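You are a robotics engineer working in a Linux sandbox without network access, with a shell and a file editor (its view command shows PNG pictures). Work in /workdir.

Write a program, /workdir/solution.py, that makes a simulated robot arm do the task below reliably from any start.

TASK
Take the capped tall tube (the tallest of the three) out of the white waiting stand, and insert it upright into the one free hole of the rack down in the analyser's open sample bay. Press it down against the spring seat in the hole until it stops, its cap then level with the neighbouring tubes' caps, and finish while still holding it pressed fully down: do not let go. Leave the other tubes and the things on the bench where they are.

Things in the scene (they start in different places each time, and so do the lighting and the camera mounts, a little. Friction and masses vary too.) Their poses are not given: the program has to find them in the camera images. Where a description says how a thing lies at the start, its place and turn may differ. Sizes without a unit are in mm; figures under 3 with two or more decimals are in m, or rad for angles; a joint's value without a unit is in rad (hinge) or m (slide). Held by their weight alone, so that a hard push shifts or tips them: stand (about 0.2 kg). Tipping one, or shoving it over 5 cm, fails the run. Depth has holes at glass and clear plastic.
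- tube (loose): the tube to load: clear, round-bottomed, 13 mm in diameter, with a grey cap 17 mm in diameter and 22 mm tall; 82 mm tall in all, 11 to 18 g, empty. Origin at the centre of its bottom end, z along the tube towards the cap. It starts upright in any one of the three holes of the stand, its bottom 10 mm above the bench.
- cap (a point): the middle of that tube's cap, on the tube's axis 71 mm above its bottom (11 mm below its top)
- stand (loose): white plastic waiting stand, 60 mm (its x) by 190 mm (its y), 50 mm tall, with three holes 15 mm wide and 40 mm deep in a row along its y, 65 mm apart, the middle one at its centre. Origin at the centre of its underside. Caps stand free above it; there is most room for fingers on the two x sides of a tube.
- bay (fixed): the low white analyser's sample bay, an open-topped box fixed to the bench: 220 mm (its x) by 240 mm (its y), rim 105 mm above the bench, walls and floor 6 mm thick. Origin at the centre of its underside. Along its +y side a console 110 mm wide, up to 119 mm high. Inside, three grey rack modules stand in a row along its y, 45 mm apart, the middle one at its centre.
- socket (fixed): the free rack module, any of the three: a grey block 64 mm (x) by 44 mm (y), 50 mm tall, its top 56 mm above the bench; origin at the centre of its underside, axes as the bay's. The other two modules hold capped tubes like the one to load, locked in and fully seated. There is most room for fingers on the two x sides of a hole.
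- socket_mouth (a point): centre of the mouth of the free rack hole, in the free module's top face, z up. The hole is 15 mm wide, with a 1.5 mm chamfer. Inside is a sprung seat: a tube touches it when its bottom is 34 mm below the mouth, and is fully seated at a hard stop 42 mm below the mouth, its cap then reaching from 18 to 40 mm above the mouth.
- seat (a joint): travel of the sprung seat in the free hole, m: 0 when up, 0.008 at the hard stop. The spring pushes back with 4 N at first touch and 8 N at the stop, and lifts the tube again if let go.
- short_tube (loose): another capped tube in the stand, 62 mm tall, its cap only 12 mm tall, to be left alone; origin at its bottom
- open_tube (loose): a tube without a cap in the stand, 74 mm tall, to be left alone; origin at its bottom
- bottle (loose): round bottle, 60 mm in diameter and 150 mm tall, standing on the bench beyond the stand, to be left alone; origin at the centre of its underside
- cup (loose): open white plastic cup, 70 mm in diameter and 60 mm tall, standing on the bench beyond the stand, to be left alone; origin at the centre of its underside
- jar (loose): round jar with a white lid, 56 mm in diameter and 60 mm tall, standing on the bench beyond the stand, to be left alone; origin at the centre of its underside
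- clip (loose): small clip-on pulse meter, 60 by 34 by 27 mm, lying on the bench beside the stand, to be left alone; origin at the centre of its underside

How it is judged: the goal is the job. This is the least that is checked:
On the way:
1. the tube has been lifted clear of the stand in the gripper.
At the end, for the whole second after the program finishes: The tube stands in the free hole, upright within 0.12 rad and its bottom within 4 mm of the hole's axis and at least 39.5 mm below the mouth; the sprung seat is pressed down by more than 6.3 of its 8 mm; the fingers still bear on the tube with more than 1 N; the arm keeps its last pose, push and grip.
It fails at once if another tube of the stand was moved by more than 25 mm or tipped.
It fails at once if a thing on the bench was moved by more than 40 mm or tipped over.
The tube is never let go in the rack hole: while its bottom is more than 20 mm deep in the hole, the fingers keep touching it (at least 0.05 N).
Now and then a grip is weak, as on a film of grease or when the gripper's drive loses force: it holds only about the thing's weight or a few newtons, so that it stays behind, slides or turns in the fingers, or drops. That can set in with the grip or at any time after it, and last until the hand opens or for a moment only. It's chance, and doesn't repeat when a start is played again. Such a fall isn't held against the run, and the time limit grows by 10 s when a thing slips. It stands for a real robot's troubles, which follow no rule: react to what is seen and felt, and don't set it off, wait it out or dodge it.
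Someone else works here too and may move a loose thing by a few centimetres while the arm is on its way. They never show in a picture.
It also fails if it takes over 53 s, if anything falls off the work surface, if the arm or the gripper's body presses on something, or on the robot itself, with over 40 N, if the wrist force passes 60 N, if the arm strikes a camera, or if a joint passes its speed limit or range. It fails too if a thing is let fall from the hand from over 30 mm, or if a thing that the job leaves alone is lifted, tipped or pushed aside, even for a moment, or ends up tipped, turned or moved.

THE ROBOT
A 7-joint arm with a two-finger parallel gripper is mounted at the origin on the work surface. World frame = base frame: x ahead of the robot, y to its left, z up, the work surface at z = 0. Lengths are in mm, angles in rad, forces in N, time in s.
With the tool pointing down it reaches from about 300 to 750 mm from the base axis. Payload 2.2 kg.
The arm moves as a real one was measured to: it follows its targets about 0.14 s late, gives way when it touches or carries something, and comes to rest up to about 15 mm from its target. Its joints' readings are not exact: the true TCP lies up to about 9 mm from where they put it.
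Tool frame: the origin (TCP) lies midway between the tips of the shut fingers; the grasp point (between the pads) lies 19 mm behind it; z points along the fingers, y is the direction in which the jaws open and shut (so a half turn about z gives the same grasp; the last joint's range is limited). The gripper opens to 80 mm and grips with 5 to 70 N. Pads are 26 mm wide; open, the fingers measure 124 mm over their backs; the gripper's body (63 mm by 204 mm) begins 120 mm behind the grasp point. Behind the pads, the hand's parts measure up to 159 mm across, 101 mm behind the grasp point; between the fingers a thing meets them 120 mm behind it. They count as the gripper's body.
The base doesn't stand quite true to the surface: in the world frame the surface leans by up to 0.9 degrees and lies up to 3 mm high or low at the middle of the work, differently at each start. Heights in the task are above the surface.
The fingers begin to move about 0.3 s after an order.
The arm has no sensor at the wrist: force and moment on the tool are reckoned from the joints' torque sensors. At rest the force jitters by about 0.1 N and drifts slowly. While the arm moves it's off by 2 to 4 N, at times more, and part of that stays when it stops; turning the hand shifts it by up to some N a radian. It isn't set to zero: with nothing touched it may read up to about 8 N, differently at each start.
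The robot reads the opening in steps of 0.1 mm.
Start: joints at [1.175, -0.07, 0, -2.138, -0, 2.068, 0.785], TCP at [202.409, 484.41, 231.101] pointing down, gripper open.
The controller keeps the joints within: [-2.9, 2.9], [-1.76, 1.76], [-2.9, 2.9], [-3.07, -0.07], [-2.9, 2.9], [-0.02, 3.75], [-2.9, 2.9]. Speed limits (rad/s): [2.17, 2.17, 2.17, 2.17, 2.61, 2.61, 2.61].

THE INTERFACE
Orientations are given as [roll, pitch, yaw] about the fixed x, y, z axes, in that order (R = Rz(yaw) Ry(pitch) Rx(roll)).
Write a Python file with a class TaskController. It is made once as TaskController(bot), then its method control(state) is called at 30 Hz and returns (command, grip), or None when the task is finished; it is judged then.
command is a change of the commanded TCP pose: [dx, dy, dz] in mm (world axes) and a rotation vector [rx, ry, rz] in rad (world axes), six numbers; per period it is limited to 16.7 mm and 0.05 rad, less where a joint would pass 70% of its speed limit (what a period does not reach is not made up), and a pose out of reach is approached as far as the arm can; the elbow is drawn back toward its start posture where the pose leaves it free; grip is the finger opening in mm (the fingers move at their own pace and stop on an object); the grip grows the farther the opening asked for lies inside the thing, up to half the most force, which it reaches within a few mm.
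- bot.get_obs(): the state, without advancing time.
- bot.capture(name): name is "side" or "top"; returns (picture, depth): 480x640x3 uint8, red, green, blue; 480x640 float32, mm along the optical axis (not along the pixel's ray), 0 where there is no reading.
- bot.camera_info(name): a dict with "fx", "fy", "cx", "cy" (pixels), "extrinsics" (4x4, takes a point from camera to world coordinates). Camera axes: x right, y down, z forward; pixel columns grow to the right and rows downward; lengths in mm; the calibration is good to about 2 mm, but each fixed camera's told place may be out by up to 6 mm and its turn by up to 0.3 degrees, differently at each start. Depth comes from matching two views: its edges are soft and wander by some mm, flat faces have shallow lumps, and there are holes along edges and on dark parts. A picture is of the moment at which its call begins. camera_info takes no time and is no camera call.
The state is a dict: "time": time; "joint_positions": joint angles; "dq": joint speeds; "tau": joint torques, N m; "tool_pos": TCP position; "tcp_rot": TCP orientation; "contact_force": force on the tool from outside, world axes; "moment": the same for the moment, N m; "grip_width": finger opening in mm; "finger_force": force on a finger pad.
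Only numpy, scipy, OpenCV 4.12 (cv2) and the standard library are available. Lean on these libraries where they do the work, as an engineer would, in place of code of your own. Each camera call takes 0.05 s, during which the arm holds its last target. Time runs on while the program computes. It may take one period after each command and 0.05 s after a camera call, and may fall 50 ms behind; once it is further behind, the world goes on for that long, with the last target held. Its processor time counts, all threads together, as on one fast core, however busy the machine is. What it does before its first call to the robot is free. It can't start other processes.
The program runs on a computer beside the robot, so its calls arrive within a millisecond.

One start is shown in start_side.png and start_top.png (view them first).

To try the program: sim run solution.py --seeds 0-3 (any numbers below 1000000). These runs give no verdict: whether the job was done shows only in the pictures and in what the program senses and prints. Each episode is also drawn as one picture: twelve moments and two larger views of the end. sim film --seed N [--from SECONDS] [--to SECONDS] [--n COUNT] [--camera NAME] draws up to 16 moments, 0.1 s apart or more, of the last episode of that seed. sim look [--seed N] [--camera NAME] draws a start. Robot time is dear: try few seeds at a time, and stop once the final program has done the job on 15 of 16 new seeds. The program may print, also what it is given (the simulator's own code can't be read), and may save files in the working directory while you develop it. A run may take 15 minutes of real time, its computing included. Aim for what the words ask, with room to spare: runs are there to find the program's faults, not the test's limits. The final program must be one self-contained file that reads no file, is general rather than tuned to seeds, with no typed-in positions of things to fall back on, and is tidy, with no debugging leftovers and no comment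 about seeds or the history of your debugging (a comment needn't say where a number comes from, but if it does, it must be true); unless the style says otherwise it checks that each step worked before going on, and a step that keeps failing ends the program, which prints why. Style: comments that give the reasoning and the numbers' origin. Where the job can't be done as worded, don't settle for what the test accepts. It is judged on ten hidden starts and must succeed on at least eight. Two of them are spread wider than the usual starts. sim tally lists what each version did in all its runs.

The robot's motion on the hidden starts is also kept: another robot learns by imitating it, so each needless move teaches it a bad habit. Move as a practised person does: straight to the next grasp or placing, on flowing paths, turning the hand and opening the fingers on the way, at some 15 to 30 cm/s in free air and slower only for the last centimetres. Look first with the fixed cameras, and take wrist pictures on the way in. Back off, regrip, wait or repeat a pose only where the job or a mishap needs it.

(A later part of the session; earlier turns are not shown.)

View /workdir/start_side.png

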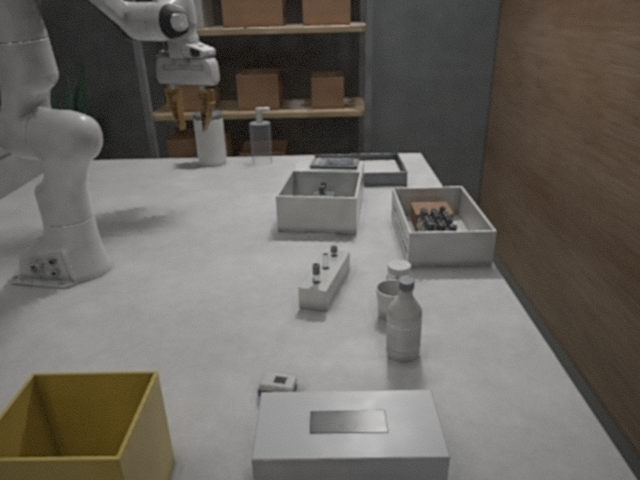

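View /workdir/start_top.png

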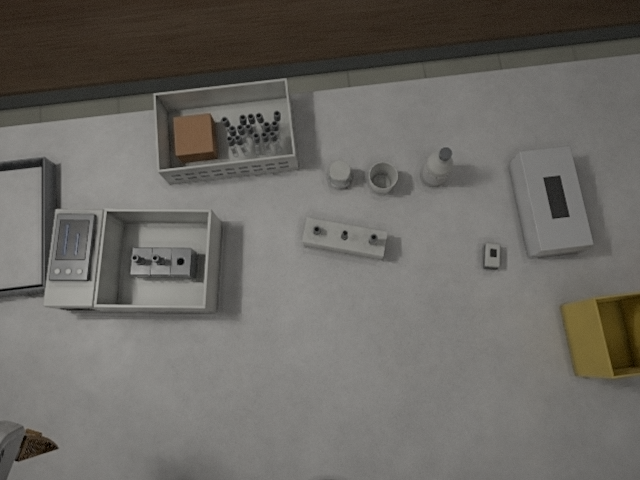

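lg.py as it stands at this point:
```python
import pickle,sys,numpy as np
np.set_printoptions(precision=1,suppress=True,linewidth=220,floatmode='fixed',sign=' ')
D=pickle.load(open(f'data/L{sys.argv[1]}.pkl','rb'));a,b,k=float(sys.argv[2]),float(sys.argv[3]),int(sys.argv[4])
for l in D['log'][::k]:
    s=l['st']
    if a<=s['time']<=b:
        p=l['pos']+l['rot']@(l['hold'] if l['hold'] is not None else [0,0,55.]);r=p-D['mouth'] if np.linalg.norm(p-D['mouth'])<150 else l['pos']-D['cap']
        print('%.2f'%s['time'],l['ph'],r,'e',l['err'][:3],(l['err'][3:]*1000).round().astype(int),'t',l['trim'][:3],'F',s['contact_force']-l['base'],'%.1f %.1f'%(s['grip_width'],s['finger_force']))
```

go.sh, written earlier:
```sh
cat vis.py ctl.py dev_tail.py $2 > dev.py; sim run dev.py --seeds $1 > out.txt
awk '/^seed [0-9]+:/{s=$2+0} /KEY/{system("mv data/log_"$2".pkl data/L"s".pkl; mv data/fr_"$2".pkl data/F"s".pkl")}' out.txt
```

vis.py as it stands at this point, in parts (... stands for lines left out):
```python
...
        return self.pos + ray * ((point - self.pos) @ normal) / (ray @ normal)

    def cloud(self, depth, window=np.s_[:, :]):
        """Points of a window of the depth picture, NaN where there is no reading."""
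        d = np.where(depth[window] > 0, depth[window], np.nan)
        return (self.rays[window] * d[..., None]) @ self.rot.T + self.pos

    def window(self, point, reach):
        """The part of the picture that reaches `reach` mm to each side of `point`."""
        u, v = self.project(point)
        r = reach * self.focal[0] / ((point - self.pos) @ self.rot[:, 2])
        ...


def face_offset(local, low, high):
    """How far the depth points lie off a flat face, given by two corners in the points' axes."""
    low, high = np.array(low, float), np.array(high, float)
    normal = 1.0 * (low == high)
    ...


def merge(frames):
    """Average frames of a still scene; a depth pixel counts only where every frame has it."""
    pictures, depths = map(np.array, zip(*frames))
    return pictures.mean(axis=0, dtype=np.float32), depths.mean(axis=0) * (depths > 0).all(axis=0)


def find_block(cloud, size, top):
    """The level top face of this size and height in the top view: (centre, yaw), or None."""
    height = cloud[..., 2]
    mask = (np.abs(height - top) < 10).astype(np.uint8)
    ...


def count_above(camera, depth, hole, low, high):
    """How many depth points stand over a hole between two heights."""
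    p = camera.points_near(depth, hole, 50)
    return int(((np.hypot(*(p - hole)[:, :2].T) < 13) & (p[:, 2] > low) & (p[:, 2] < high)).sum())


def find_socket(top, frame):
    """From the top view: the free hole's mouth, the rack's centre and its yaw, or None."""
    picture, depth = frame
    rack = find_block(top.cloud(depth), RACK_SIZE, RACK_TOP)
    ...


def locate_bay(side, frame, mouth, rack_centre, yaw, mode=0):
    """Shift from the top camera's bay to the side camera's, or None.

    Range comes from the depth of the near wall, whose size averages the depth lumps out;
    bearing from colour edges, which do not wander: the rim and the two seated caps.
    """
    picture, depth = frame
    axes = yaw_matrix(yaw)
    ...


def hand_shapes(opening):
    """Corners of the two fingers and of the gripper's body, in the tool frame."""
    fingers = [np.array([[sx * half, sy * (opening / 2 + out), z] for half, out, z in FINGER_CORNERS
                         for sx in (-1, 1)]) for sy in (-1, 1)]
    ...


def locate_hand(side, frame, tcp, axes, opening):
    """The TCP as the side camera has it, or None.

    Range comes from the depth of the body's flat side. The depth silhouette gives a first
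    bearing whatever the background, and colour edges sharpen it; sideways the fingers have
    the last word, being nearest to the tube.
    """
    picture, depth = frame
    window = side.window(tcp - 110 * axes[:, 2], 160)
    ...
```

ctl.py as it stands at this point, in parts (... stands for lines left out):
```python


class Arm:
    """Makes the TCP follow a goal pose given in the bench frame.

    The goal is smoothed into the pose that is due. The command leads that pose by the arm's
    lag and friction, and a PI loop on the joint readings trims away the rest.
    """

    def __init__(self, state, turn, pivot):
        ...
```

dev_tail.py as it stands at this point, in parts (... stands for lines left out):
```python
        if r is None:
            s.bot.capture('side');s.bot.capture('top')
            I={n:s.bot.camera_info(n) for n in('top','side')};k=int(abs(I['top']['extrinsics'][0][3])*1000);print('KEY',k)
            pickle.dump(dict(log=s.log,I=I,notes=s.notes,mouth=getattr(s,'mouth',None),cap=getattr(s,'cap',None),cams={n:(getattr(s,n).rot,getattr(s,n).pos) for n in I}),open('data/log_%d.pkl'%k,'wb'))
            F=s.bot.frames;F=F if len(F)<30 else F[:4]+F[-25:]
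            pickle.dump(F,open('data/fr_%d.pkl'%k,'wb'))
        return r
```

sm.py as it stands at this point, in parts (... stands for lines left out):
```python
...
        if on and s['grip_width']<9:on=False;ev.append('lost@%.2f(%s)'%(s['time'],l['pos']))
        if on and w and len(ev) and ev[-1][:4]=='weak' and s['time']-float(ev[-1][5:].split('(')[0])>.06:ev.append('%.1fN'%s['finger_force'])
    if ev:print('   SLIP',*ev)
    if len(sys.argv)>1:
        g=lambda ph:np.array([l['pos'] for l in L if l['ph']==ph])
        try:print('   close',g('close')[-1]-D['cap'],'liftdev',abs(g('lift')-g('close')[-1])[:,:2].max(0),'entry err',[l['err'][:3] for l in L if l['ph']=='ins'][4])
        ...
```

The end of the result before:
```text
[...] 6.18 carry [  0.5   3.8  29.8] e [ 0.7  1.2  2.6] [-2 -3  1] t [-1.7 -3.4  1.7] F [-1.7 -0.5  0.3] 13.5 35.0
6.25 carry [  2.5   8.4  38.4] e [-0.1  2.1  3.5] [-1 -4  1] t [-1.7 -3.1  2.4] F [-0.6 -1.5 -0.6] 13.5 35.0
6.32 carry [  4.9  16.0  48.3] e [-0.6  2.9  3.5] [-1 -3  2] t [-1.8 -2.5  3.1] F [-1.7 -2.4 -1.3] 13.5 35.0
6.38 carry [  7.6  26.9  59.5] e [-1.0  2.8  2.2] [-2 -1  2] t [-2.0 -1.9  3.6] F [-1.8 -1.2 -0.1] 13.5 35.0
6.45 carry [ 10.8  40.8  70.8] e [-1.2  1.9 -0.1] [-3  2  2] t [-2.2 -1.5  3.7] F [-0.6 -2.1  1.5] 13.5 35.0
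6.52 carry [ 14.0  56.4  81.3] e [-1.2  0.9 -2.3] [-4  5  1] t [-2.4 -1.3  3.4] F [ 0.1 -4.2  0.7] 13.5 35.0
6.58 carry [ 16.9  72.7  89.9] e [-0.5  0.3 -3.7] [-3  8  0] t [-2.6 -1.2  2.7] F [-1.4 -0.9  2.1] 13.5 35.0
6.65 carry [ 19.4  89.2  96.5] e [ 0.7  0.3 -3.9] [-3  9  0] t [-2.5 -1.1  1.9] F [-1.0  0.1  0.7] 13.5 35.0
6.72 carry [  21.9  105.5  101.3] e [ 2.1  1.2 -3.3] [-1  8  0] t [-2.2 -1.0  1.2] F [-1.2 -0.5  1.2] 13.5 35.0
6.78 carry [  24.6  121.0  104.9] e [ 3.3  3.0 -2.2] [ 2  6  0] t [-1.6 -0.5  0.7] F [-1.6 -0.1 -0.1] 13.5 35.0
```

```bash
cd /workdir; cat > solution.py <<'E'
"""Load the tall capped tube from the stand into the analyser's free hole and hold it pressed down.

The hole leaves 1 mm of play, while each camera and the joint readings may be out by 6 to 9 mm.
So the top camera only says what is where, and the side camera, which sees the hand, the cap and
the bay alike, measures all three, so that its own error cancels. Touch does the last millimetres.

Poses are in the bench frame: the side camera's world, levelled so that the bench is z = 0.
Units are mm, rad, N and s. The job is a generator that yields once per control period.
"""
import cv2
import numpy as np
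from scipy.interpolate import BPoly
from scipy.spatial import cKDTree
from scipy.spatial.transform import Rotation

PERIOD = 1 / 30
LEFT, UP = np.array([0.0, 1.0, 0.0]), np.array([0.0, 0.0, 1.0])
LEVEL = 1 - UP  # times a vector: its horizontal part

# Sizes from the task sheet. Heights are above the bench.
TUBE_LENGTH, TUBE_RADIUS = 82.0, 6.5
CAP_LENGTH, CAP_RADIUS = 22.0, 8.5
STAND_SIZE, STAND_TOP, STAND_PITCH, STAND_DEPTH = (60.0, 190.0), 50.0, 65.0, 40.0
CAP_TOP = STAND_TOP - STAND_DEPTH + TUBE_LENGTH
RACK_SIZE, RACK_TOP, RACK_PITCH = (64.0, 134.0), 56.0, 45.0
BAY_HALF, BAY_RIM, BAY_WALL = (110.0, 120.0), 105.0, 6.0
MOUTH_RADIUS = 8.0  # between the bore's 7.5 and the chamfer's 9
SEAT_TOUCH, SEAT_STOP = 34.0, 42.0
PAD_HALF_WIDTH = 13.0

# Sizes estimated from the camera pictures.
SEPTUM_RADIUS = 4.5         # the black dot on top of a cap
BODY_HALF_THICKNESS = 19.0  # tool axis to the flat side of the gripper's body
# Outline corners in the tool frame: (half thickness in x, y, z); a finger's y counts from its pad.
FINGER_CORNERS = [(11.5, 0.3, 0), (11.5, 4.5, 0), (12.5, 36.5, -76), (13, 38.5, -115), (13, 1, -115)]
BODY_CORNERS = [(17.5, -94, -137.5), (17.5, 94, -137.5), (17.5, -101, -149), (17.5, 102.5, -149),
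                (17.5, -91, -204), (17.5, 94, -204)]

# The grasp.
OPENING = 46.0      # 14 mm of room on each side of the cap
SQUEEZE = 5.0       # far enough inside the cap for the full 35 N; empty fingers close to this
EMPTY_BELOW = 8.0   # fingers on the cap read 11.6 or more
WEAK_BELOW = 20.0   # pad force; weak grips read under 5 N
GRASP_DEPTH = 27.0  # fingertips below the tube's top: all of the cap, and 13 clear of the rack at the end

# Motion and forces.
CRUISE, ACCEL = 280.0, 500.0
HOVER = 28.0   # the straight run into a hole starts this far above it
TOUCH = 3.5    # above the force reading's noise in slow, straight motion
PRESS = 17.0   # twice the spring's 8 N, as the reading may be off by 4 N

# Link offsets (a, d in m, twist in quarter turns) of the Franka arm, modified Denavit-Hartenberg.
ARM_LINKS = [(0, 0.333, 0), (0, 0, -1), (0, 0.316, 1), (0.0825, 0, 1), (-0.0825, 0.384, -1),
             (0, 0, 1), (0.088, 0, 1)]
# How the arm trails its command (SI units). The joint stiffness is assumed; the rest is rounded
# from a fit to logged free moves.
LAG, INERTIA = 0.15, 0.015
JOINT_STIFFNESS = np.diag([40, 30, 50, 25, 35, 25, 10])
TOOL_STIFFNESS = np.diag([315, 315, 315, 34, 34, 34])
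JOINT_FRICTION = np.array([0.33, 1.6, 0, 1.35, 1.2, 0.4, 0.6])
SMOOTHING = 9.0  # rad/s, about the arm's own natural frequency
GAIN_P, GAIN_I, GAIN_D = 1.4, 4.0, 0.1
MOST_TRIM = np.repeat([15, 0.05], 3)
TO_MM = np.repeat([1000, 1], 3)


class Failure(Exception):
    """The job cannot go on."""


class BadGrip(Exception):
    """The tube is still in the fingers, but cannot be seated with this grip."""


class Lost(Exception):
    """The fingers are empty."""


# ---------------------------------------------------------------- geometry

def yaw_matrix(yaw):
    return Rotation.from_euler("z", yaw).as_matrix()


def pointing_down(yaw):
    """The tool pointing down, its jaws along the x axis of a thing with this yaw."""
    return Rotation.from_euler("xyz", [np.pi, 0, yaw + np.pi / 2])


def across(vectors):
    """Horizontal length."""
    return np.linalg.norm(vectors[..., :2], axis=-1)


def limited(vector, most):
    return vector * min(1.0, most / (np.linalg.norm(vector) + 1e-12))


def difference(pos, rot, from_pos, from_rot):
    return np.r_[pos - from_pos, (rot * from_rot.inv()).as_rotvec()]


def moved(pos, rot, step):
    return pos + step[:3], Rotation.from_rotvec(step[3:]) * rot


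def circle(radius, z=0.0):
    a = np.linspace(0, 2 * np.pi, 20, endpoint=False)
    return np.c_[radius * np.cos(a), radius * np.sin(a), np.full(len(a), z)]


def row_of_holes(centre, yaw, pitch):
    return centre + np.outer([-pitch, 0, pitch], yaw_matrix(yaw)[:, 1])


def cap_shape(top):
    return top + np.vstack([circle(CAP_RADIUS), circle(CAP_RADIUS, -CAP_LENGTH)])


def hand_shapes(opening):
    """Corners of the two fingers and of the gripper's body, in the tool frame."""
    fingers = [np.array([[sx * half, sy * (opening / 2 + out), z] for half, out, z in FINGER_CORNERS
                         for sx in (-1, 1)]) for sy in (-1, 1)]
    return fingers + [np.array([[sx * half, y, z] for half, y, z in BODY_CORNERS for sx in (-1, 1)])]


# ---------------------------------------------------------------- seeing

class Camera:
    """A fixed pinhole camera; after level() its pose is in the bench frame."""

    def __init__(self, info):
        self.focal = np.array([info["fx"], info["fy"]])
        self.centre = np.array([info["cx"], info["cy"]])
        pose = np.array(info["extrinsics"], float)
        self.rot, self.pos = pose[:3, :3], pose[:3, 3]
        v, u = np.mgrid[:480, :640]
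        self.rays = np.dstack([(np.dstack([u, v]) - self.centre) / self.focal, np.ones(u.shape)])

    def project(self, points):
        local = (points - self.pos) @ self.rot
        return local[..., :2] / local[..., 2:] * self.focal + self.centre

    def on_plane(self, pixels, point, normal=UP):
        """Where the pixels' rays meet the plane through `point`."""
        rays = np.insert((pixels - self.centre) / self.focal, 2, 1.0, axis=-1) @ self.rot.T
        return self.pos + rays * ((point - self.pos) @ normal) / (rays @ normal)[..., None]

    def cloud(self, depth, window=np.s_[:, :]):
        """Points of a window of the depth picture, NaN where there is no reading."""
        d = np.where(depth[window] > 0, depth[window], np.nan)
        return (self.rays[window] * d[..., None]) @ self.rot.T + self.pos

    def window(self, point, reach):
        """The part of the picture that reaches `reach` mm to each side of `point`."""
        u, v = self.project(point)
        r = reach * self.focal[0] / ((point - self.pos) @ self.rot[:, 2])
        u0, u1, v0, v1 = np.maximum([u - r, u + r, v - r, v + r], 0).astype(int)
        return np.s_[v0:v1, u0:u1]

    def points_near(self, depth, point, reach):
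        points = self.cloud(depth, self.window(point, reach)).reshape(-1, 3)
        return points[np.isfinite(points[:, 0])]

    def level(self, depth):
        """Fit the bench plane within the arm's reach and move into its frame. Returns the turn."""
        p = self.cloud(depth, np.s_[::4, ::4]).reshape(-1, 3)
        p = p[(np.abs(p[:, 2]) < 25) & (p[:, 0] > 150) & (across(p) < 850)]
        a = np.c_[p[:, :2], np.ones(len(p))]
        keep = np.ones(len(p), bool)
        for band in (8, 4, 3, 3):
            plane = np.linalg.lstsq(a[keep], p[keep, 2], rcond=None)[0]
            keep = np.abs(a @ plane - p[:, 2]) < band
        turn = Rotation.from_rotvec([-plane[1], plane[0], 0])
        pivot = p[keep].mean(axis=0)
        self.rot = turn.as_matrix() @ self.rot
        self.pos = turn.apply(self.pos - pivot) + pivot * LEVEL
        return turn

    def outline(self, corners):
        """Evenly spaced pixels on a convex shape's outline, and the outward normals there."""
        hull = cv2.convexHull(self.project(corners).astype(np.float32))[:, 0]
        sides = np.roll(hull, -1, axis=0) - hull
        lengths = np.linalg.norm(sides, axis=1)
        starts = np.cumsum(lengths) - lengths
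        along = np.linspace(0, lengths.sum(), 64, endpoint=False)
        i = np.searchsorted(starts, along, side="right") - 1
        tangents = sides[i] / lengths[i, None]
        return hull[i] + tangents * (along - starts[i])[:, None], tangents[:, ::-1] * [1, -1]

    def align(self, picture, origin, shapes, reach, normal=UP, dark=True, rows=True):
        """Slide `origin` in a plane until the outlines of the shapes lie on the picture's edges.

        The search spans `reach` pixels, sideways only if rows is False. Shapes are darker than
        their surroundings; with dark=False either way will do, and their upper edges are left
        out, because there the hand's parts run into one another. None if nothing fits.
        """
        spots, normals = map(np.vstack, zip(*map(self.outline, shapes)))
        if not dark:
            keep = normals[:, 1] > -0.6
            spots, normals = spots[keep], normals[keep]
        smooth = cv2.GaussianBlur(picture.astype(np.float32), (0, 0), 0.6)
        gradients = [cv2.Sobel(smooth, -1, *axis, scale=1 / 8) for axis in ((1, 0), (0, 1))]
        shift = np.zeros(2)
        for steps in (np.arange(-reach, reach + 1.0), np.linspace(-0.75, 0.75, 7), np.linspace(-0.16, 0.16, 5)):
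            shifts = shift + np.dstack(np.meshgrid(steps, steps if rows else 0)).reshape(-1, 2)
            at = (shifts[:, None] + spots).astype(np.float32)
            rise = sum(np.atleast_3d(cv2.remap(g, at, None, cv2.INTER_CUBIC)) * n[:, None]
                       for g, n in zip(gradients, normals.T))
            # Compressed, so that a whole faint outline outweighs one stray strong edge.
            score = np.arcsinh((rise if dark else np.abs(rise)).mean(axis=2) / 3).mean(axis=1)
            shift = shifts[score.argmax()]
        if score.max() < 0.35 or np.abs(shift).max() > reach + 0.5:
            return None
        return self.on_plane(self.project(origin) + shift, origin, normal)


def merge(frames):
    """Average frames of a still scene; a depth pixel counts only where every frame has it."""
    pictures, depths = map(np.array, zip(*frames))
    return pictures.mean(axis=0, dtype=np.float32), depths.mean(axis=0) * (depths > 0).all(axis=0)


def find_block(cloud, size, top):
    """The level top face of this size and height in the top view: (centre, yaw), or None."""
    height = cloud[..., 2]
    mask = (np.abs(height - top) < 10).astype(np.uint8)
    mask = cv2.morphologyEx(mask, cv2.MORPH_CLOSE, np.ones((3, 3)))
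    mask = cv2.morphologyEx(mask, cv2.MORPH_OPEN, np.ones((5, 5)))  # drops slices through walls
    count, labels, stats, _ = cv2.connectedComponentsWithStats(mask)
    best, least = None, 30.0
    for label in range(1, count):
        if stats[label, cv2.CC_STAT_AREA] < 400:
            continue
        xy = cloud[(labels == label) & np.isfinite(height)][:, :2]
        centre, sides, angle = cv2.minAreaRect(xy.astype(np.float32))
        misfit = np.abs(np.sort(sides) - size).sum()
        if misfit < least:
            yaw = np.radians(angle + (90 if sides[0] > sides[1] else 0))
            best, least = (np.r_[centre, top], (yaw + np.pi / 2) % np.pi - np.pi / 2), misfit
    return best


def count_above(camera, depth, hole, low, high):
    """How many depth points stand over a hole between two heights."""
    p = camera.points_near(depth, hole, 50)
    return int(((across(p - hole) < 13) & (p[:, 2] > low) & (p[:, 2] < high)).sum())


def centre_disc(camera, picture, guess, radius):
    """Centre of the dark level disc near `guess`; the guess, from depth, stands if none shows."""
    centre = camera.align(picture, guess, [guess + circle(radius)], 3)
    return guess if centre is None else centre


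def find_socket(top, frame):
    """From the top view: the free hole's mouth, the rack's centre and its yaw, or None."""
    picture, depth = frame
    rack = find_block(top.cloud(depth), RACK_SIZE, RACK_TOP)
    if rack is None:
        return None
    holes = row_of_holes(*rack, RACK_PITCH)
    free = int(np.argmin([count_above(top, depth, h, RACK_TOP + 15, BAY_RIM) for h in holes]))
    marks = [centre_disc(top, picture, h, MOUTH_RADIUS) if i == free else
             centre_disc(top, picture, h + UP * (TUBE_LENGTH - SEAT_STOP), SEPTUM_RADIUS)
             for i, h in enumerate(holes)]
    row = marks[2] - marks[0]
    yaw = np.arctan2(-row[0], row[1])
    return marks[free], marks[free] - (free - 1) * RACK_PITCH * yaw_matrix(yaw)[:, 1], yaw


def find_tall_tube(top, frame):
    """From the top view: the top of the tall tube in the stand and the stand's yaw, or None."""
    picture, depth = frame
    stand = find_block(top.cloud(depth), STAND_SIZE, STAND_TOP)
    if stand is None:
        return None
    holes = row_of_holes(*stand, STAND_PITCH)
    # The open tube ends 8 mm lower and is narrower, the short one ends 20 mm lower.
    counts = [count_above(top, depth, h, CAP_TOP - 6, CAP_TOP + 10) for h in holes]
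    if max(counts) < 6:
        return None
    guess = holes[np.argmax(counts)] + UP * (CAP_TOP - STAND_TOP)
    return centre_disc(top, picture, guess, SEPTUM_RADIUS), stand[1]


def find_lying_tube(top, frame, first_frame):
    """A fallen tube in the top view: its cap's middle and the direction to its bottom, or None.

    Against the first picture, the cap is a new low bump and the clear body a new depth hole.
    """
    (picture, depth), (first_picture, first_depth) = frame, first_frame
    cloud = top.cloud(depth)
    darker = picture.mean(axis=2) < 0.8 * first_picture.mean(axis=2)
    bump = darker & (first_depth - depth > 8) & (cloud[..., 2] < 32)
    count, labels, stats, centres = cv2.connectedComponentsWithStats(bump.astype(np.uint8))
    clear = cv2.morphologyEx(((depth == 0) & (first_depth > 0)).astype(np.uint8), cv2.MORPH_OPEN, np.ones((3, 3)))
    for label in sorted(range(1, count), key=lambda i: -stats[i, cv2.CC_STAT_AREA])[:3]:
        cap = top.on_plane(centres[label], np.median(cloud[labels == label], axis=0) - 5 * UP)
        body = top.on_plane(np.argwhere(clear)[:, ::-1], cap) - cap
        body = body[(across(body) > CAP_LENGTH) & (across(body) < TUBE_LENGTH)]
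        if stats[label, cv2.CC_STAT_AREA] >= 15 and len(body) >= 40:
            middle = np.median(body, axis=0)
            return cap, middle / across(middle)
    return None


def face_offset(local, low, high):
    """How far the depth points lie off a flat face, given by two corners in the points' axes."""
    low, high = np.array(low, float), np.array(high, float)
    normal = 1.0 * (low == high)
    offset = 0.0
    for slack in (28, 10):
        shifted = local - offset * normal
        inside = np.all((shifted > low - slack * normal) & (shifted < high + slack * normal), axis=1)
        if inside.sum() < 100:
            return None
        offset = np.median((local[inside] - low) @ normal)
    return offset


def locate_bay(side, frame, mouth, rack_centre, yaw):
    """Shift from the top camera's bay to the side camera's, or None.

    Range comes from the depth of the near wall, whose size averages the depth lumps out;
    bearing from colour edges, which do not wander: the rim and the two seated caps.
    """
    picture, depth = frame
    axes = yaw_matrix(yaw)
    (x, y), rim = BAY_HALF, BAY_RIM - RACK_TOP
    local = (side.points_near(depth, rack_centre - y * axes[:, 1], 130) - rack_centre) @ axes
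    offset = face_offset(local, (20 - x, -y, 15 - RACK_TOP), (x - 20, -y, rim - 15))
    if offset is None:
        return None
    corners = np.array([[sx * (x - BAY_WALL), sy * (y - BAY_WALL), rim] for sx in (-1, 1) for sy in (-1, 1)])
    shapes = [rack_centre + corners @ axes.T]
    shapes += [cap_shape(hole + UP * (TUBE_LENGTH - SEAT_STOP))
               for hole in row_of_holes(rack_centre, yaw, RACK_PITCH) if across(hole - mouth) > 20]
    shift = offset * axes[:, 1]
    centre = side.align(picture, rack_centre + shift, [s + shift for s in shapes], 9, axes[:, 1], rows=False)
    return None if centre is None else (centre - rack_centre) * LEVEL


def locate_hand(side, frame, tcp, axes, opening):
    """The TCP as the side camera has it, or None.

    Range comes from the depth of the body's flat side. The depth silhouette gives a first
    bearing whatever the background, and colour edges sharpen it; sideways the fingers have
    the last word, being nearest to the tube.
    """
    picture, depth = frame
    window = side.window(tcp - 110 * axes[:, 2], 160)
    local = (side.cloud(depth, window) - tcp) @ axes
    x = BODY_HALF_THICKNESS * np.sign((side.pos - tcp) @ axes[:, 0])
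    offset = face_offset(local.reshape(-1, 3), (x, -80, -192), (x, 80, -147))
    if offset is None:
        return None
    tcp = tcp + offset * axes[:, 0]
    silhouette = np.zeros(depth.shape, np.float32)
    silhouette[window] = -60 * (np.abs(local[..., 0] - offset) < 40) - 30 * (depth[window] == 0)
    parts = hand_shapes(opening)
    for image, shapes, reach in ((silhouette, parts, 11), (picture, parts, 3), (picture, parts[:2], 1)):
        tcp = side.align(image, tcp, [tcp + s @ axes.T for s in shapes], reach, axes[:, 0],
                         dark=image is silhouette, rows=shapes is parts)
        if tcp is None:
            break
    return tcp


def locate_cap(side, frame, guess, tcp, axes):
    """The top of the tall tube in the stand as the side camera has it, near `guess`, or None."""
    picture, depth = frame
    p = side.points_near(depth, guess, 120)
    p = p[(across(p - guess) < 120) & (p[:, 2] > CAP_TOP - 15) & (p[:, 2] < CAP_TOP + 4)]
    x, y, z = ((p - tcp) @ axes).T
    p = p[~((np.abs(x) < 30) & (np.abs(np.abs(y) - OPENING / 2 - 10) < 20) & (z < 8))]  # the open fingers
    if len(p) == 0:
        return None
    # At this height the cap is a lone clump, unlike a slice through the bottle or a wall.
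    tree = cKDTree(p[:, :2])
    inner, outer = (tree.query_ball_point(p[:, :2], r, return_length=True) for r in (14, 35))
    score = np.where(across(p - guess) < 80, 2 * inner - outer, 0)
    if score.max() < 12:
        return None
    cap = np.median(p[across(p - p[score.argmax()]) < 14], axis=0) * LEVEL + CAP_TOP * UP
    sharp = side.align(picture, cap, [cap_shape(cap)], 3)
    return sharp if sharp is not None and across(sharp - cap) < 9 else None


def fingers_fit(points, tcp, rot, opening):
    """Whether the hand can come straight down to this pose without meeting the scene's points."""
    x, y, z = rot.inv().apply(points - tcp).T
    half_width = opening / 2 + np.interp(-z, [0, 76, 125, 126], [5, 38, 38, 102])
    return ((z < -22) & (np.abs(x) < PAD_HALF_WIDTH + 5) & (np.abs(y) < half_width + 3)).sum() < 4


def free_spot(points, near):
    """The bench spot nearest to `near` with room for a tube along y and the hand leaning behind it."""
    things = points[points[:, 2] > 22][::3]
    spots = np.mgrid[340:601:20, -400:201:20, 0:1].reshape(3, -1).T.astype(float)
    for spot in spots[np.argsort(across(spots - near))]:
        x, y, z = (things - spot).T
        low = (np.abs(x) < 75) & (np.abs(y) < 95)
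        high = (np.abs(x) < 125) & (y > -200) & (y < 50) & (z > 70)
        if (low | high).sum() < 3:
            return spot
    raise Failure("there is no free spot on the bench to turn the fallen tube")


# ---------------------------------------------------------------- moving

class Arm:
    """Makes the TCP follow a goal pose given in the bench frame.

    The goal is smoothed into the pose that is due. The command leads that pose by the arm's
    lag and friction, and a PID loop on the joint readings trims away the rest.
    """

    def __init__(self, state, turn, pivot):
        self.turn = turn                         # world frame to bench frame
        self.offset = pivot - turn.apply(pivot)  # takes in the error of the joint readings too
        self.offset_seen = self.offset           # the side camera's latest word on it
        self.sent_pos = self.due_pos = np.array(state["tool_pos"])
        self.sent_rot = self.due_rot = Rotation.from_euler("xyz", state["tcp_rot"])
        self.velocity, self.trim, self.error = np.zeros((3, 6))
        self.pressing = False
        self.time = state["time"]
        self.force = np.array(state["contact_force"])
        self.sense(state)
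        self.goal_pos, self.goal_rot = self.pos, self.rot

    def pose(self, state):
        return (self.turn.apply(state["tool_pos"]) + self.offset,
                self.turn * Rotation.from_euler("xyz", state["tcp_rot"]))

    def sense(self, state):
        self.state = state
        self.dt = float(np.clip(state["time"] - self.time, PERIOD, 0.1))
        self.time = state["time"]
        self.offset = self.offset + (self.offset_seen - self.offset) * 6 * self.dt  # eased in
        self.pos, self.rot = self.pose(state)
        self.force = self.force + 0.5 * (state["contact_force"] - self.force)

    def relax(self):
        """Stop pressing: the goal becomes the place where the hand is."""
        self.pressing = False
        self.goal_pos, self.due_pos = self.pos, np.array(self.state["tool_pos"])
        self.velocity = np.zeros(6)

    def command(self):
        state, back = self.state, self.turn.inv()
        goal = back.apply(self.goal_pos - self.offset), back * self.goal_rot
        for _ in range(3):
            accel = SMOOTHING * (SMOOTHING * difference(*goal, self.due_pos, self.due_rot) - 1.8 * self.velocity)
            self.velocity = self.velocity + accel * self.dt / 3
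            self.due_pos, self.due_rot = moved(self.due_pos, self.due_rot, self.velocity * self.dt / 3)

        jac = self.jacobian()
        give = TO_MM[:, None] * jac @ np.linalg.inv(JOINT_STIFFNESS + jac.T @ TOOL_STIFFNESS @ jac)
        joint_speeds = np.linalg.pinv(jac) @ ((self.velocity + 0.05 * accel) / TO_MM)
        lead = LAG * self.velocity + INERTIA * accel + give @ (JOINT_FRICTION * np.tanh(joint_speeds / 0.03))

        self.error = difference(self.due_pos, self.due_rot, state["tool_pos"], back * self.rot)
        feedback = GAIN_P * self.error + GAIN_D * (self.velocity - TO_MM * (jac @ state["dq"]))
        if self.pressing:
            # Vertically the arm is left to be a spring. Pressing bends it sideways too;
            # leading by that bend makes the push go straight down.
            bend = give @ jac[2]
            feedback += bend / bend[2] * self.error[2]
            feedback[2] = 0
        else:
            # What is learnt at speed is wrong on arrival, so the trim fades with distance.
            fade = np.linalg.norm(self.velocity[:2]) / 30
            self.trim = np.clip(self.trim + (GAIN_I * self.error - fade * self.trim) * self.dt, -MOST_TRIM, MOST_TRIM)

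        target = moved(self.due_pos, self.due_rot, lead + feedback + self.trim)
        step = difference(*target, self.sent_pos, self.sent_rot)
        step = np.r_[limited(step[:3], 16.0), limited(step[3:], 0.045)]  # inside the interface's limits
        self.sent_pos, self.sent_rot = moved(self.sent_pos, self.sent_rot, step)
        return step

    def jacobian(self):
        """Of the TCP, in m and rad."""
        rot, origin, columns = np.eye(3), np.zeros(3), []
        for (a, d, twist), angle in zip(ARM_LINKS, self.state["joint_positions"]):
            origin = origin + a * rot[:, 0]
            rot = rot @ Rotation.from_euler("XZ", [twist * np.pi / 2, angle]).as_matrix()
            origin = origin + d * rot[:, 2]
            columns.append(np.r_[np.cross(rot[:, 2], self.state["tool_pos"] / 1000 - origin), rot[:, 2]])
        return np.array(columns).T


# ---------------------------------------------------------------- the job

class TaskController:
    def __init__(self, bot):
        cv2.setNumThreads(1)  # the time of all threads counts
        self.bot = bot
        self.top, self.side = Camera(bot.camera_info("top")), Camera(bot.camera_info("side"))
        self.arm = None
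        self.grip = OPENING
        self.speed = 0.0        # along the path being followed
        self.hold = None        # the tube's bottom in the tool frame, while it is held
        self.firm_at = None     # when the grip last felt firm; None while that is not watched
        self.watching = False   # whether side pictures are wanted on the way
        self.frame = None       # this period's side picture, if one was taken
        self.looked_at = 0.0
        self.sightings = []     # (TCP, measured offset of the joint readings)
        self.steps = self.job()

    def control(self, state):
        self.frame = None
        if self.watching and state["time"] > self.looked_at + 0.2:
            self.look(state)
            state = self.bot.get_obs()
        self.watching = False
        if self.arm:
            self.arm.sense(state)
        try:
            next(self.steps)
        except StopIteration:
            return None
        except Failure as why:
            print(f"Stopped: {why}.")
            return None
        return self.arm.command(), self.grip

    def job(self):
        self.survey()
        lost = False
        for _ in range(6):
            try:
                if lost:
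                    yield from self.find_again()
                lost = False
                yield from self.reach()
                yield from self.close(self.cap - TUBE_LENGTH * UP)
                try:
                    yield from self.load()
                    return
                except BadGrip as why:
                    print(f"{self.arm.time:.1f} s: {why}; taking a new grip in the stand.")
                    yield from self.put_back(pointing_down(self.stand_yaw))
            except Lost:
                print(f"{self.arm.time:.1f} s: the tube is not in the fingers; looking for it.")
                lost = True
        raise Failure("six grips in a row failed")

    # ------------------------------------------------------------ looking

    def still_frame(self, name):
        return merge([self.bot.capture(name) for _ in range(2)])

    def survey(self):
        """Find the hole and the tube before moving, and bring both cameras into the bench frame."""
        turn = None
        for _ in range(4):
            self.first_frame, side_frame = self.still_frame("top"), self.still_frame("side")
            if turn is None:
                self.top.level(self.first_frame[1])
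                turn = self.side.level(side_frame[1])
            socket, tube = find_socket(self.top, self.first_frame), find_tall_tube(self.top, self.first_frame)
            shift = locate_bay(self.side, side_frame, *socket) if socket else None
            if tube and shift is not None:
                break
        else:
            raise Failure(f"the {'rack' if tube else 'tall tube'} does not show in the pictures")
        self.top.pos = self.top.pos + shift
        self.mouth, self.bay_yaw = socket[0] + shift, socket[2]
        self.arm = arm = Arm(self.bot.get_obs(), turn, (self.mouth + tube[0]) / 2 * LEVEL)
        self.lookout = arm.pos, arm.rot  # here the arm hides nothing from the top camera
        self.aim_at(tube[0] + shift, tube[1])
        seen = locate_cap(self.side, side_frame, self.cap, arm.pos, arm.rot.as_matrix())
        if seen is not None and across(seen - self.cap) < 12:
            # The side camera's bearing is the one that counts; in range both are about as good.
            self.cap[:2] = self.side.on_plane(self.side.project(seen), (seen + self.cap) / 2, LEFT)[:2]
            self.cap_known = True

    def aim_at(self, cap, yaw, in_rack=False):
        self.cap, self.cap_yaw, self.in_rack, self.cap_known = cap, yaw, in_rack, False
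        if not in_rack:
            self.stand_yaw = yaw
            self.stand_hole = cap * LEVEL + STAND_TOP * UP

    def look(self, state):
        """Take a side picture and learn from it how far off the joint readings are hereabouts."""
        arm = self.arm
        self.frame, self.looked_at = self.bot.capture("side"), state["time"]
        pos, rot = arm.pose(state)
        seen = locate_hand(self.side, self.frame, pos, rot.as_matrix(), state["grip_width"])
        if seen is not None:
            self.sightings = self.sightings[-4:] + [(pos, arm.offset + seen - pos)]
            nearby = [offset for at, offset in self.sightings if np.linalg.norm(at - pos) < 150]
            # With fewer than three sightings the old value gets a vote, against a stray one.
            arm.offset_seen = np.median(nearby + [arm.offset_seen] * (len(nearby) < 3), axis=0)

    def track_cap(self):
        """Follow the cap in this period's side picture, as someone may move the stand. True if seen."""
        if self.frame is None or self.in_rack:
            return False
        seen = locate_cap(self.side, self.frame, self.cap, self.arm.pos, self.arm.rot.as_matrix())
        if seen is None:
            return False
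        if across(seen - self.cap) > 6:  # more than one picture's error
            self.aim_at(seen, self.cap_yaw)
        elif not self.cap_known:
            self.cap = (self.cap + seen) / 2
        return True

    # ------------------------------------------------------------ elementary moves

    def check_grip(self):
        """Raise if the held tube has gone, or if the grip is weak for more than an instant."""
        if self.hold is None:
            return
        arm = self.arm
        if arm.state["grip_width"] < EMPTY_BELOW and arm.state["finger_force"] < WEAK_BELOW:
            raise Lost
        if self.firm_at is not None:
            if arm.state["finger_force"] > WEAK_BELOW:
                self.firm_at = arm.time
            # While the stand can still catch the tube, there is no reason to risk anything.
            elif arm.time - self.firm_at > (0.05 if self.tube_is_in(self.stand_hole) else 0.3):
                raise BadGrip("the grip has gone weak")

    def bottom(self):
        return self.arm.pos + self.arm.rot.apply(self.hold)

    def tube_is_in(self, mouth):
        return across(self.bottom() - mouth) < 15 and self.bottom()[2] < mouth[2]

    def follow(self, points, rot, end_speed, top_speed=CRUISE, watch=0.0):
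        """Move along the Bezier curve to the last point, turning to `rot` on the way.

        Side pictures are taken over the last `watch` mm.
        """
        arm = self.arm
        path = BPoly(np.array([arm.goal_pos, *points])[:, None], [0, 1])(np.linspace(0, 1, 200))
        along = np.r_[0, np.cumsum(np.linalg.norm(np.diff(path, axis=0), axis=1))]
        start, spin = arm.goal_rot, (rot * arm.goal_rot.inv()).as_rotvec()
        top_speed = min(top_speed, 0.7 * along[-1] / (np.linalg.norm(spin) + 1e-9))  # turns peak at 1.2 rad/s
        left = along[-1]
        while left > 1e-6:
            self.check_grip()
            self.speed = min(top_speed, self.speed + ACCEL * arm.dt, end_speed + 2.2 * left)
            left = max(0.0, left - self.speed * arm.dt)
            arm.goal_pos = np.array([np.interp(along[-1] - left, along, c) for c in path.T])
            share = min(1.0, (1 - left / along[-1]) / 0.9)
            arm.goal_rot = Rotation.from_rotvec(spin * share ** 2 * (3 - 2 * share)) * start
            self.watching = left < watch
            yield

    def rise_to(self, height, speed=110.0):
        """Go straight up until the TCP is at least this high."""
        arm = self.arm
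        if arm.pressing:
            arm.relax()
        if arm.goal_pos[2] < height - 1:
            self.speed = max(0.0, arm.velocity[2])
            yield from self.follow([arm.goal_pos * LEVEL + height * UP], arm.goal_rot, speed, speed)

    def arc_to(self, end, rot, end_speed, via):
        """Swing up, over and straight down onto `end`; `via` is the height of the curve's handles."""
        handles = [p * LEVEL + max(via, p[2]) * UP for p in (self.arm.goal_pos, end)]
        yield from self.follow([*handles, end], rot, end_speed, watch=130)

    def wait(self, seconds, until=lambda: False, watch=False):
        """Hold still until the condition is met (True) or the time is up (False)."""
        self.speed, end = 0.0, self.arm.time + seconds
        while not until():
            if self.arm.time >= end:
                return False
            self.watching = watch
            yield
        return True

    def lower_to(self, pos, end_speed):
        """Go straight down through free air, and take the force felt on the way as zero."""
        forces = [self.arm.force]
        for _ in self.follow([pos], self.arm.goal_rot, end_speed, 50):
            forces.append(self.arm.force)
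            yield
        self.no_force = np.median(forces[-12:], axis=0)

    def push_down(self, force, speed):
        """One period of going down at up to `speed` and `force`, giving way to sideways forces."""
        self.check_grip()
        arm = self.arm
        arm.pressing = True
        felt = arm.force - self.no_force
        sideways = felt * LEVEL - limited(felt * LEVEL, 1.5)  # less the reading's noise
        down = np.clip(6 * (force - felt[2]), -15, speed)
        arm.goal_pos = arm.goal_pos + (limited(2.5 * sideways, 10) - down * UP) * arm.dt
        return felt[2]

    def close(self, bottom):
        """Close on the tube whose bottom is at `bottom`."""
        arm = self.arm
        self.grip = SQUEEZE
        yield from self.wait(1.5, lambda: arm.state["grip_width"] < 2 * CAP_RADIUS)
        self.hold = arm.rot.inv().apply(bottom - arm.pos) * [1, 0, 1]  # the jaws centre it along y
        yield from self.wait(0.3, lambda: arm.state["finger_force"] > WEAK_BELOW)
        if arm.state["grip_width"] > 2 * CAP_RADIUS + 2:
            raise Lost
        self.check_grip()

    def open(self):
        self.hold = self.firm_at = None
        self.grip = OPENING
        if not (yield from self.wait(2.0, lambda: self.arm.state["grip_width"] > OPENING - 5)):
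            raise Failure("the fingers do not open")

    # ------------------------------------------------------------ the steps

    def reach(self):
        """Bring the open fingers round the cap, starting afresh whenever it is seen to have moved."""
        for _ in range(12):
            aimed = self.cap
            for _ in self.approach():
                if self.track_cap() and across(self.cap - aimed) > 6:
                    break
                yield
            else:
                return
        raise Failure("the tube keeps moving")

    def approach(self):
        arm, rot = self.arm, pointing_down(self.cap_yaw)
        over = self.cap + 18 * UP
        distance = across(over - arm.goal_pos)
        if distance > 6:
            yield from self.rise_to(over[2] - 5)
            halfway = arm.goal_pos + (over - arm.goal_pos) * LEVEL / 2
            yield from self.follow([halfway, over + min(120, distance / 2) * UP, over], rot, 70, watch=170)
        # Down in the bay the near wall hides the fingers from the side camera.
        yield from self.follow([self.cap - GRASP_DEPTH * UP], rot, 30, 70, watch=0 if self.in_rack else 100)

    def load(self):
        """Carry the held tube to the rack and press it home."""
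        arm = self.arm
        if self.in_rack:
            self.no_force = arm.force
        else:
            self.firm_at = arm.time
            self.stand_hole = self.bottom() * LEVEL + STAND_TOP * UP
            yield from self.rise_to(arm.pos[2] + STAND_DEPTH + 5)
            yield from self.carry(self.mouth, pointing_down(self.bay_yaw))
            yield from self.enter(self.mouth, 6.0)
        yield from self.press()

    def carry(self, mouth, rot):
        """Bring the tube's bottom to just above a hole."""
        entry = mouth - rot.apply(self.hold)
        # Handles 135 above the mouth take the bottom over the bay's rim with some 25 to spare.
        via = entry[2] + min(135, HOVER + across(entry - self.arm.goal_pos))
        yield from self.arc_to(entry + HOVER * UP, rot, 50, via)
        yield from self.lower_to(entry + 2 * UP, 25)

    def enter(self, mouth, force):
        """Feel the tube 12 mm into a hole.

        Its round bottom slides in by itself from some 4 mm off. If it stays on the top face,
        it is drawn along a spiral whose turns are 5 mm apart.
        """
        arm = self.arm
        angle, deepest, sank_at = 0.0, -np.inf, arm.time
        while (depth := mouth[2] - self.bottom()[2]) < 12:
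            self.push_down(force, 28)
            if depth > deepest + 0.7:
                deepest, sank_at = depth, arm.time
            if arm.time - sank_at > 0.5:
                growth = 5 / (2 * np.pi)
                step = 20 * arm.dt / (growth * np.hypot(1, angle))
                arm.goal_pos = arm.goal_pos + growth * step * yaw_matrix(angle + step / 2) @ [1, angle, 0]
                angle += step
                if growth * angle > 14:
                    raise Failure("the tube finds no hole within 14 mm of where it was seen")
            yield

    def press(self):
        """Push through the spring until the tube stands still under about twice the spring's force."""
        arm = self.arm
        self.firm_at = None  # the tube must not be let go now, so only real sliding is a reason to leave
        depths, end = [], arm.time + 5
        while arm.time < end:
            felt = self.push_down(PRESS, 45)
            depths.append(self.mouth[2] - self.bottom()[2])
            if depths[-1] > SEAT_STOP + 10:  # 3 more and the fingertips would meet the rack
                raise BadGrip("the tube slides up in the fingers")
            if felt > PRESS - 2.5 and np.ptp(depths[-9:]) < 0.3 and depths[-1] > SEAT_TOUCH + 2:
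                print(f"{arm.time:.1f} s: seated {depths[-1]:.1f} mm deep, held down with {felt:.0f} N.")
                return
            yield
        raise BadGrip("the tube sticks short of the stop")

    # ------------------------------------------------------------ mishaps

    def put_back(self, rot):
        """Stand the held tube in its hole of the stand, the one place where the hand may open."""
        arm = self.arm
        self.firm_at = None
        if self.tube_is_in(self.stand_hole - 15 * UP):
            arm.relax()
            self.no_force = arm.force
        else:
            if self.tube_is_in(self.mouth + 10 * UP):
                yield from self.rise_to(arm.pos[2] + self.mouth[2] + 10 - self.bottom()[2], 70)
            stand = find_block(self.top.cloud(self.bot.capture("top")[1]), STAND_SIZE, STAND_TOP)
            if stand:
                hole = min(row_of_holes(*stand, STAND_PITCH), key=lambda h: across(h - self.stand_hole))
                if across(hole - self.stand_hole) > 9:  # beyond the cameras' disagreement: it was moved
                    self.stand_hole = hole
            yield from self.carry(self.stand_hole, rot)
            yield from self.enter(self.stand_hole, 4.0)
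        while self.stand_hole[2] - self.bottom()[2] < STAND_DEPTH - 4 and self.push_down(9, 45) < 6:
            yield
        arm.relax()
        self.aim_at(self.bottom() * LEVEL + CAP_TOP * UP, self.stand_yaw)
        yield from self.open()
        yield from self.wait(0.3, self.track_cap, watch=True)

    def find_again(self):
        """Find a lost tube, and leave it standing and aimed at."""
        arm = self.arm
        self.hold = self.firm_at = None
        self.grip, self.in_rack = OPENING, False
        yield from self.rise_to(CAP_TOP + 15)
        if across(arm.pos - self.stand_hole) < 40:
            self.aim_at(self.stand_hole * LEVEL + CAP_TOP * UP, self.stand_yaw)
            yield from self.open()
            if (yield from self.wait(0.6, self.track_cap, watch=True)):
                return
        home, rot = self.lookout
        yield from self.follow([arm.goal_pos * LEVEL + (home[2] + 60) * UP, home], rot, 80)
        before = None
        for _ in range(12):
            yield from self.wait(0.3)
            frame = self.still_frame("top")
            if standing := find_tall_tube(self.top, frame):
                return self.aim_at(*standing)
            cap = self.mouth + (TUBE_LENGTH - SEAT_TOUCH) * UP
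            if count_above(self.top, frame[1], self.mouth, cap[2] - 8, cap[2] + 8) > 5:
                print("The tube has slipped out of the fingers into the rack hole.")
                return self.aim_at(cap, self.bay_yaw, in_rack=True)
            lying = find_lying_tube(self.top, frame, self.first_frame)
            if lying and before and across(lying[0] - before[0]) < 2:  # it has stopped rolling
                points = self.top.cloud(frame[1]).reshape(-1, 3)
                yield from self.stand_up(*lying, points[points[:, 2] < 200])
                return
            before = lying
        raise Failure("the fallen tube is not to be seen lying still")

    def touch_down(self, pos):
        """Lower the fingertips onto what lies below `pos`, and ease off it. Returns the TCP's height there."""
        arm = self.arm
        yield from self.lower_to(pos, 25)
        while self.push_down(8, 22) < TOUCH:
            if arm.pos[2] < pos[2] - 25:
                raise Failure("the fingertips do not feel the bench")
            yield
        height = arm.pos[2]
        yield from self.rise_to(height + 1.5)
        return height

    def stand_up(self, cap, heading, points):
        """Pick a lying tube up and stand it in the stand.

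        It is first laid along y on a free spot. There the hand takes it leaning back by 45
        degrees, so that the tube is upright when the hand leans forward by as much.
        """
        arm = self.arm
        spot = free_spot(points, (cap + self.stand_hole) / 2)
        # Of the two equal grasps take the one that keeps the last joint nearer the middle of its
        # range (where this yaw is about -0.8), both now and after the turn.
        turn = np.arctan2(heading[0], heading[1])
        laid_yaw = min((0.0, -np.pi), key=lambda yaw: max(abs(yaw + 0.8), abs(yaw - turn + 0.8)))
        rot, laid = pointing_down(laid_yaw - turn), pointing_down(laid_yaw)
        narrow = 32.0
        along = next((a for a in (0, 30, 50) if fingers_fit(points, cap + a * heading - 7 * UP, rot, narrow)), None)
        if along is None or not 280 < across(cap) < 760:
            raise Failure("the tube has fallen where the fingers cannot get at it")
        self.grip = narrow
        grasp = cap + along * heading
        yield from self.swing_to(grasp + 30 * UP, laid_yaw - turn)
        yield from self.touch_down(grasp)
        yield from self.close(cap + (TUBE_LENGTH - CAP_LENGTH / 2) * heading)

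        yield from self.swing_to(spot + along * LEFT + 35 * UP, laid_yaw)
        yield from self.touch_down(spot + along * LEFT + 10 * UP)
        bottom = self.bottom() * LEVEL
        yield from self.open()

        # Leaning, the pads cross the tube's axis some 9 behind the TCP.
        lean = np.pi / 4
        grasp = bottom - (TUBE_LENGTH - CAP_LENGTH / 2 - 9) * LEFT
        yield from self.follow([grasp + 60 * UP, grasp + 38 * UP], Rotation.from_euler("x", lean) * laid, 40)
        bench = (yield from self.touch_down(grasp + 18 * UP)) - PAD_HALF_WIDTH * np.sin(lean)
        yield from self.close(bottom + (bench + TUBE_RADIUS) * UP)

        slope = (CAP_RADIUS - TUBE_RADIUS) / (TUBE_LENGTH - CAP_LENGTH)  # it lay on its thicker cap
        upright = Rotation.from_euler("x", slope - lean) * laid
        yield from self.rise_to(50)
        yield from self.follow([arm.goal_pos + 130 * UP], upright, 60)
        yield from self.put_back(upright)
        yield from self.rise_to(CAP_TOP + 25)
        yield from self.follow([arm.goal_pos + 40 * UP], laid, 40)
        if laid_yaw:
            self.cap_yaw = self.stand_yaw = self.stand_yaw + laid_yaw
            self.bay_yaw += laid_yaw

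    def swing_to(self, end, yaw):
        """Cross above the bay's height to `end`, turning to `yaw` the way that the last joint allows."""
        arm = self.arm
        yield from self.rise_to(BAY_RIM + 10, 200)
        now = (arm.goal_rot.as_euler("xyz")[2] - np.pi / 2 + 0.8 + np.pi) % (2 * np.pi) - np.pi - 0.8
        start, over = arm.goal_pos * LEVEL + 190 * UP, end * LEVEL + 190 * UP
        yield from self.follow([start, (start + over) / 2], pointing_down((now + yaw) / 2), CRUISE)
        yield from self.follow([over, end * LEVEL + (BAY_RIM + 10) * UP], pointing_down(yaw), 150, watch=80)
        yield from self.follow([end], arm.goal_rot, 50, 150)
E
cat > dev_tail.py <<'E'


import pickle
np.set_printoptions(precision=1,suppress=True,linewidth=200)
_T=TaskController
class _Bot:
    def __init__(s,bot):s.b=bot;s.frames=[]
    def __getattr__(s,n):return getattr(s.b,n)
    def capture(s,n):
        st=s.b.get_obs();f=s.b.capture(n);s.frames.append((n,st,f));return f
class TaskController(_T):
    def __init__(s,bot):
        s.log=[];s.ph='';super().__init__(_Bot(bot));s.key=int(abs(s.top.pos[0])*1000);s.rng=np.random.default_rng(s.key)
    def inject(s,r):return r
    def control(s,st):
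        try:r=super().control(st)
        except Exception:
            import traceback;traceback.print_exc();r=None
        a=s.arm;g=s.steps;n=[]
        while g is not None:n.append(g.__name__);g=g.gi_yieldfrom
        s.ph='/'.join(x for x in n[1:] if x not in('follow','wait'))
        if r is not None:r=s.inject(r)
        if a:s.log.append(dict(st=a.state,ph=s.ph,pos=a.pos,goal=a.goal_pos.copy(),err=a.error,trim=a.trim.copy(),rot=a.rot.as_matrix(),grip=s.grip,hold=s.hold,base=getattr(s,'no_force',0),off=a.offset_seen,cap=s.cap.copy(),cmd=r and r[0],sh=s.stand_hole,sight=s.sightings[-1] if s.sightings else None))
        if r is None:
            s.bot.capture('side');s.bot.capture('top')
            I={n:s.bot.camera_info(n) for n in('top','side')};k=s.key;print('KEY',k)
            pickle.dump(dict(log=s.log,I=I,mouth=getattr(s,'mouth',None),cap=s.log and s.log[0]['cap'],cams={n:(getattr(s,n).rot,getattr(s,n).pos) for n in I}),open('data/log_%d.pkl'%k,'wb'))
            F=s.bot.frames;F=F if len(F)<30 else F[:4]+F[-25:]
            pickle.dump(F,open('data/fr_%d.pkl'%k,'wb'))
        return r
E
sed -i 's/cat vis.py ctl.py/cat solution.py/' go.sh
python3 - <<'E'
s=open('sm.py').read()
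s=s[:s.index("    if len(sys.argv)>1")]+'''    mv=[(round(b['st']['time'],1),(b['cap']-a['cap'])[:2]) for a,b in zip(L,L[1:]) if np.linalg.norm(b['cap']-a['cap'])>4]
    if mv:print('   CAPMOVE',*mv)
    if len(sys.argv)>1:
        g=lambda ph:[l for l in L if l['ph']==ph]
        try:
            c=g('close')[-1];e=g('load/enter');b=lambda l:l['pos']+l['rot']@l['hold']-D['mouth']
            print('   close',c['pos']-c['cap'],'lift',abs(np.array([l['pos']-l['goal'] for l in g('load/rise_to')]))[:,:2].max(0),'enter %.1fs F%.1f'%(len(e)/30,max((l['st']['contact_force']-l['base'])[2] for l in e)),b(e[-1])[:2],'end',b(L[-1]),L[-1]['st']['contact_force']-L[-1]['base'],'w%.1f'%L[-1]['st']['grip_width'])
        except Exception:pass
'''
open('sm.py','w').write(s)
E
bash go.sh 18-23; python3 sm.py v; python3 lg.py 18 2.8 13 3
```

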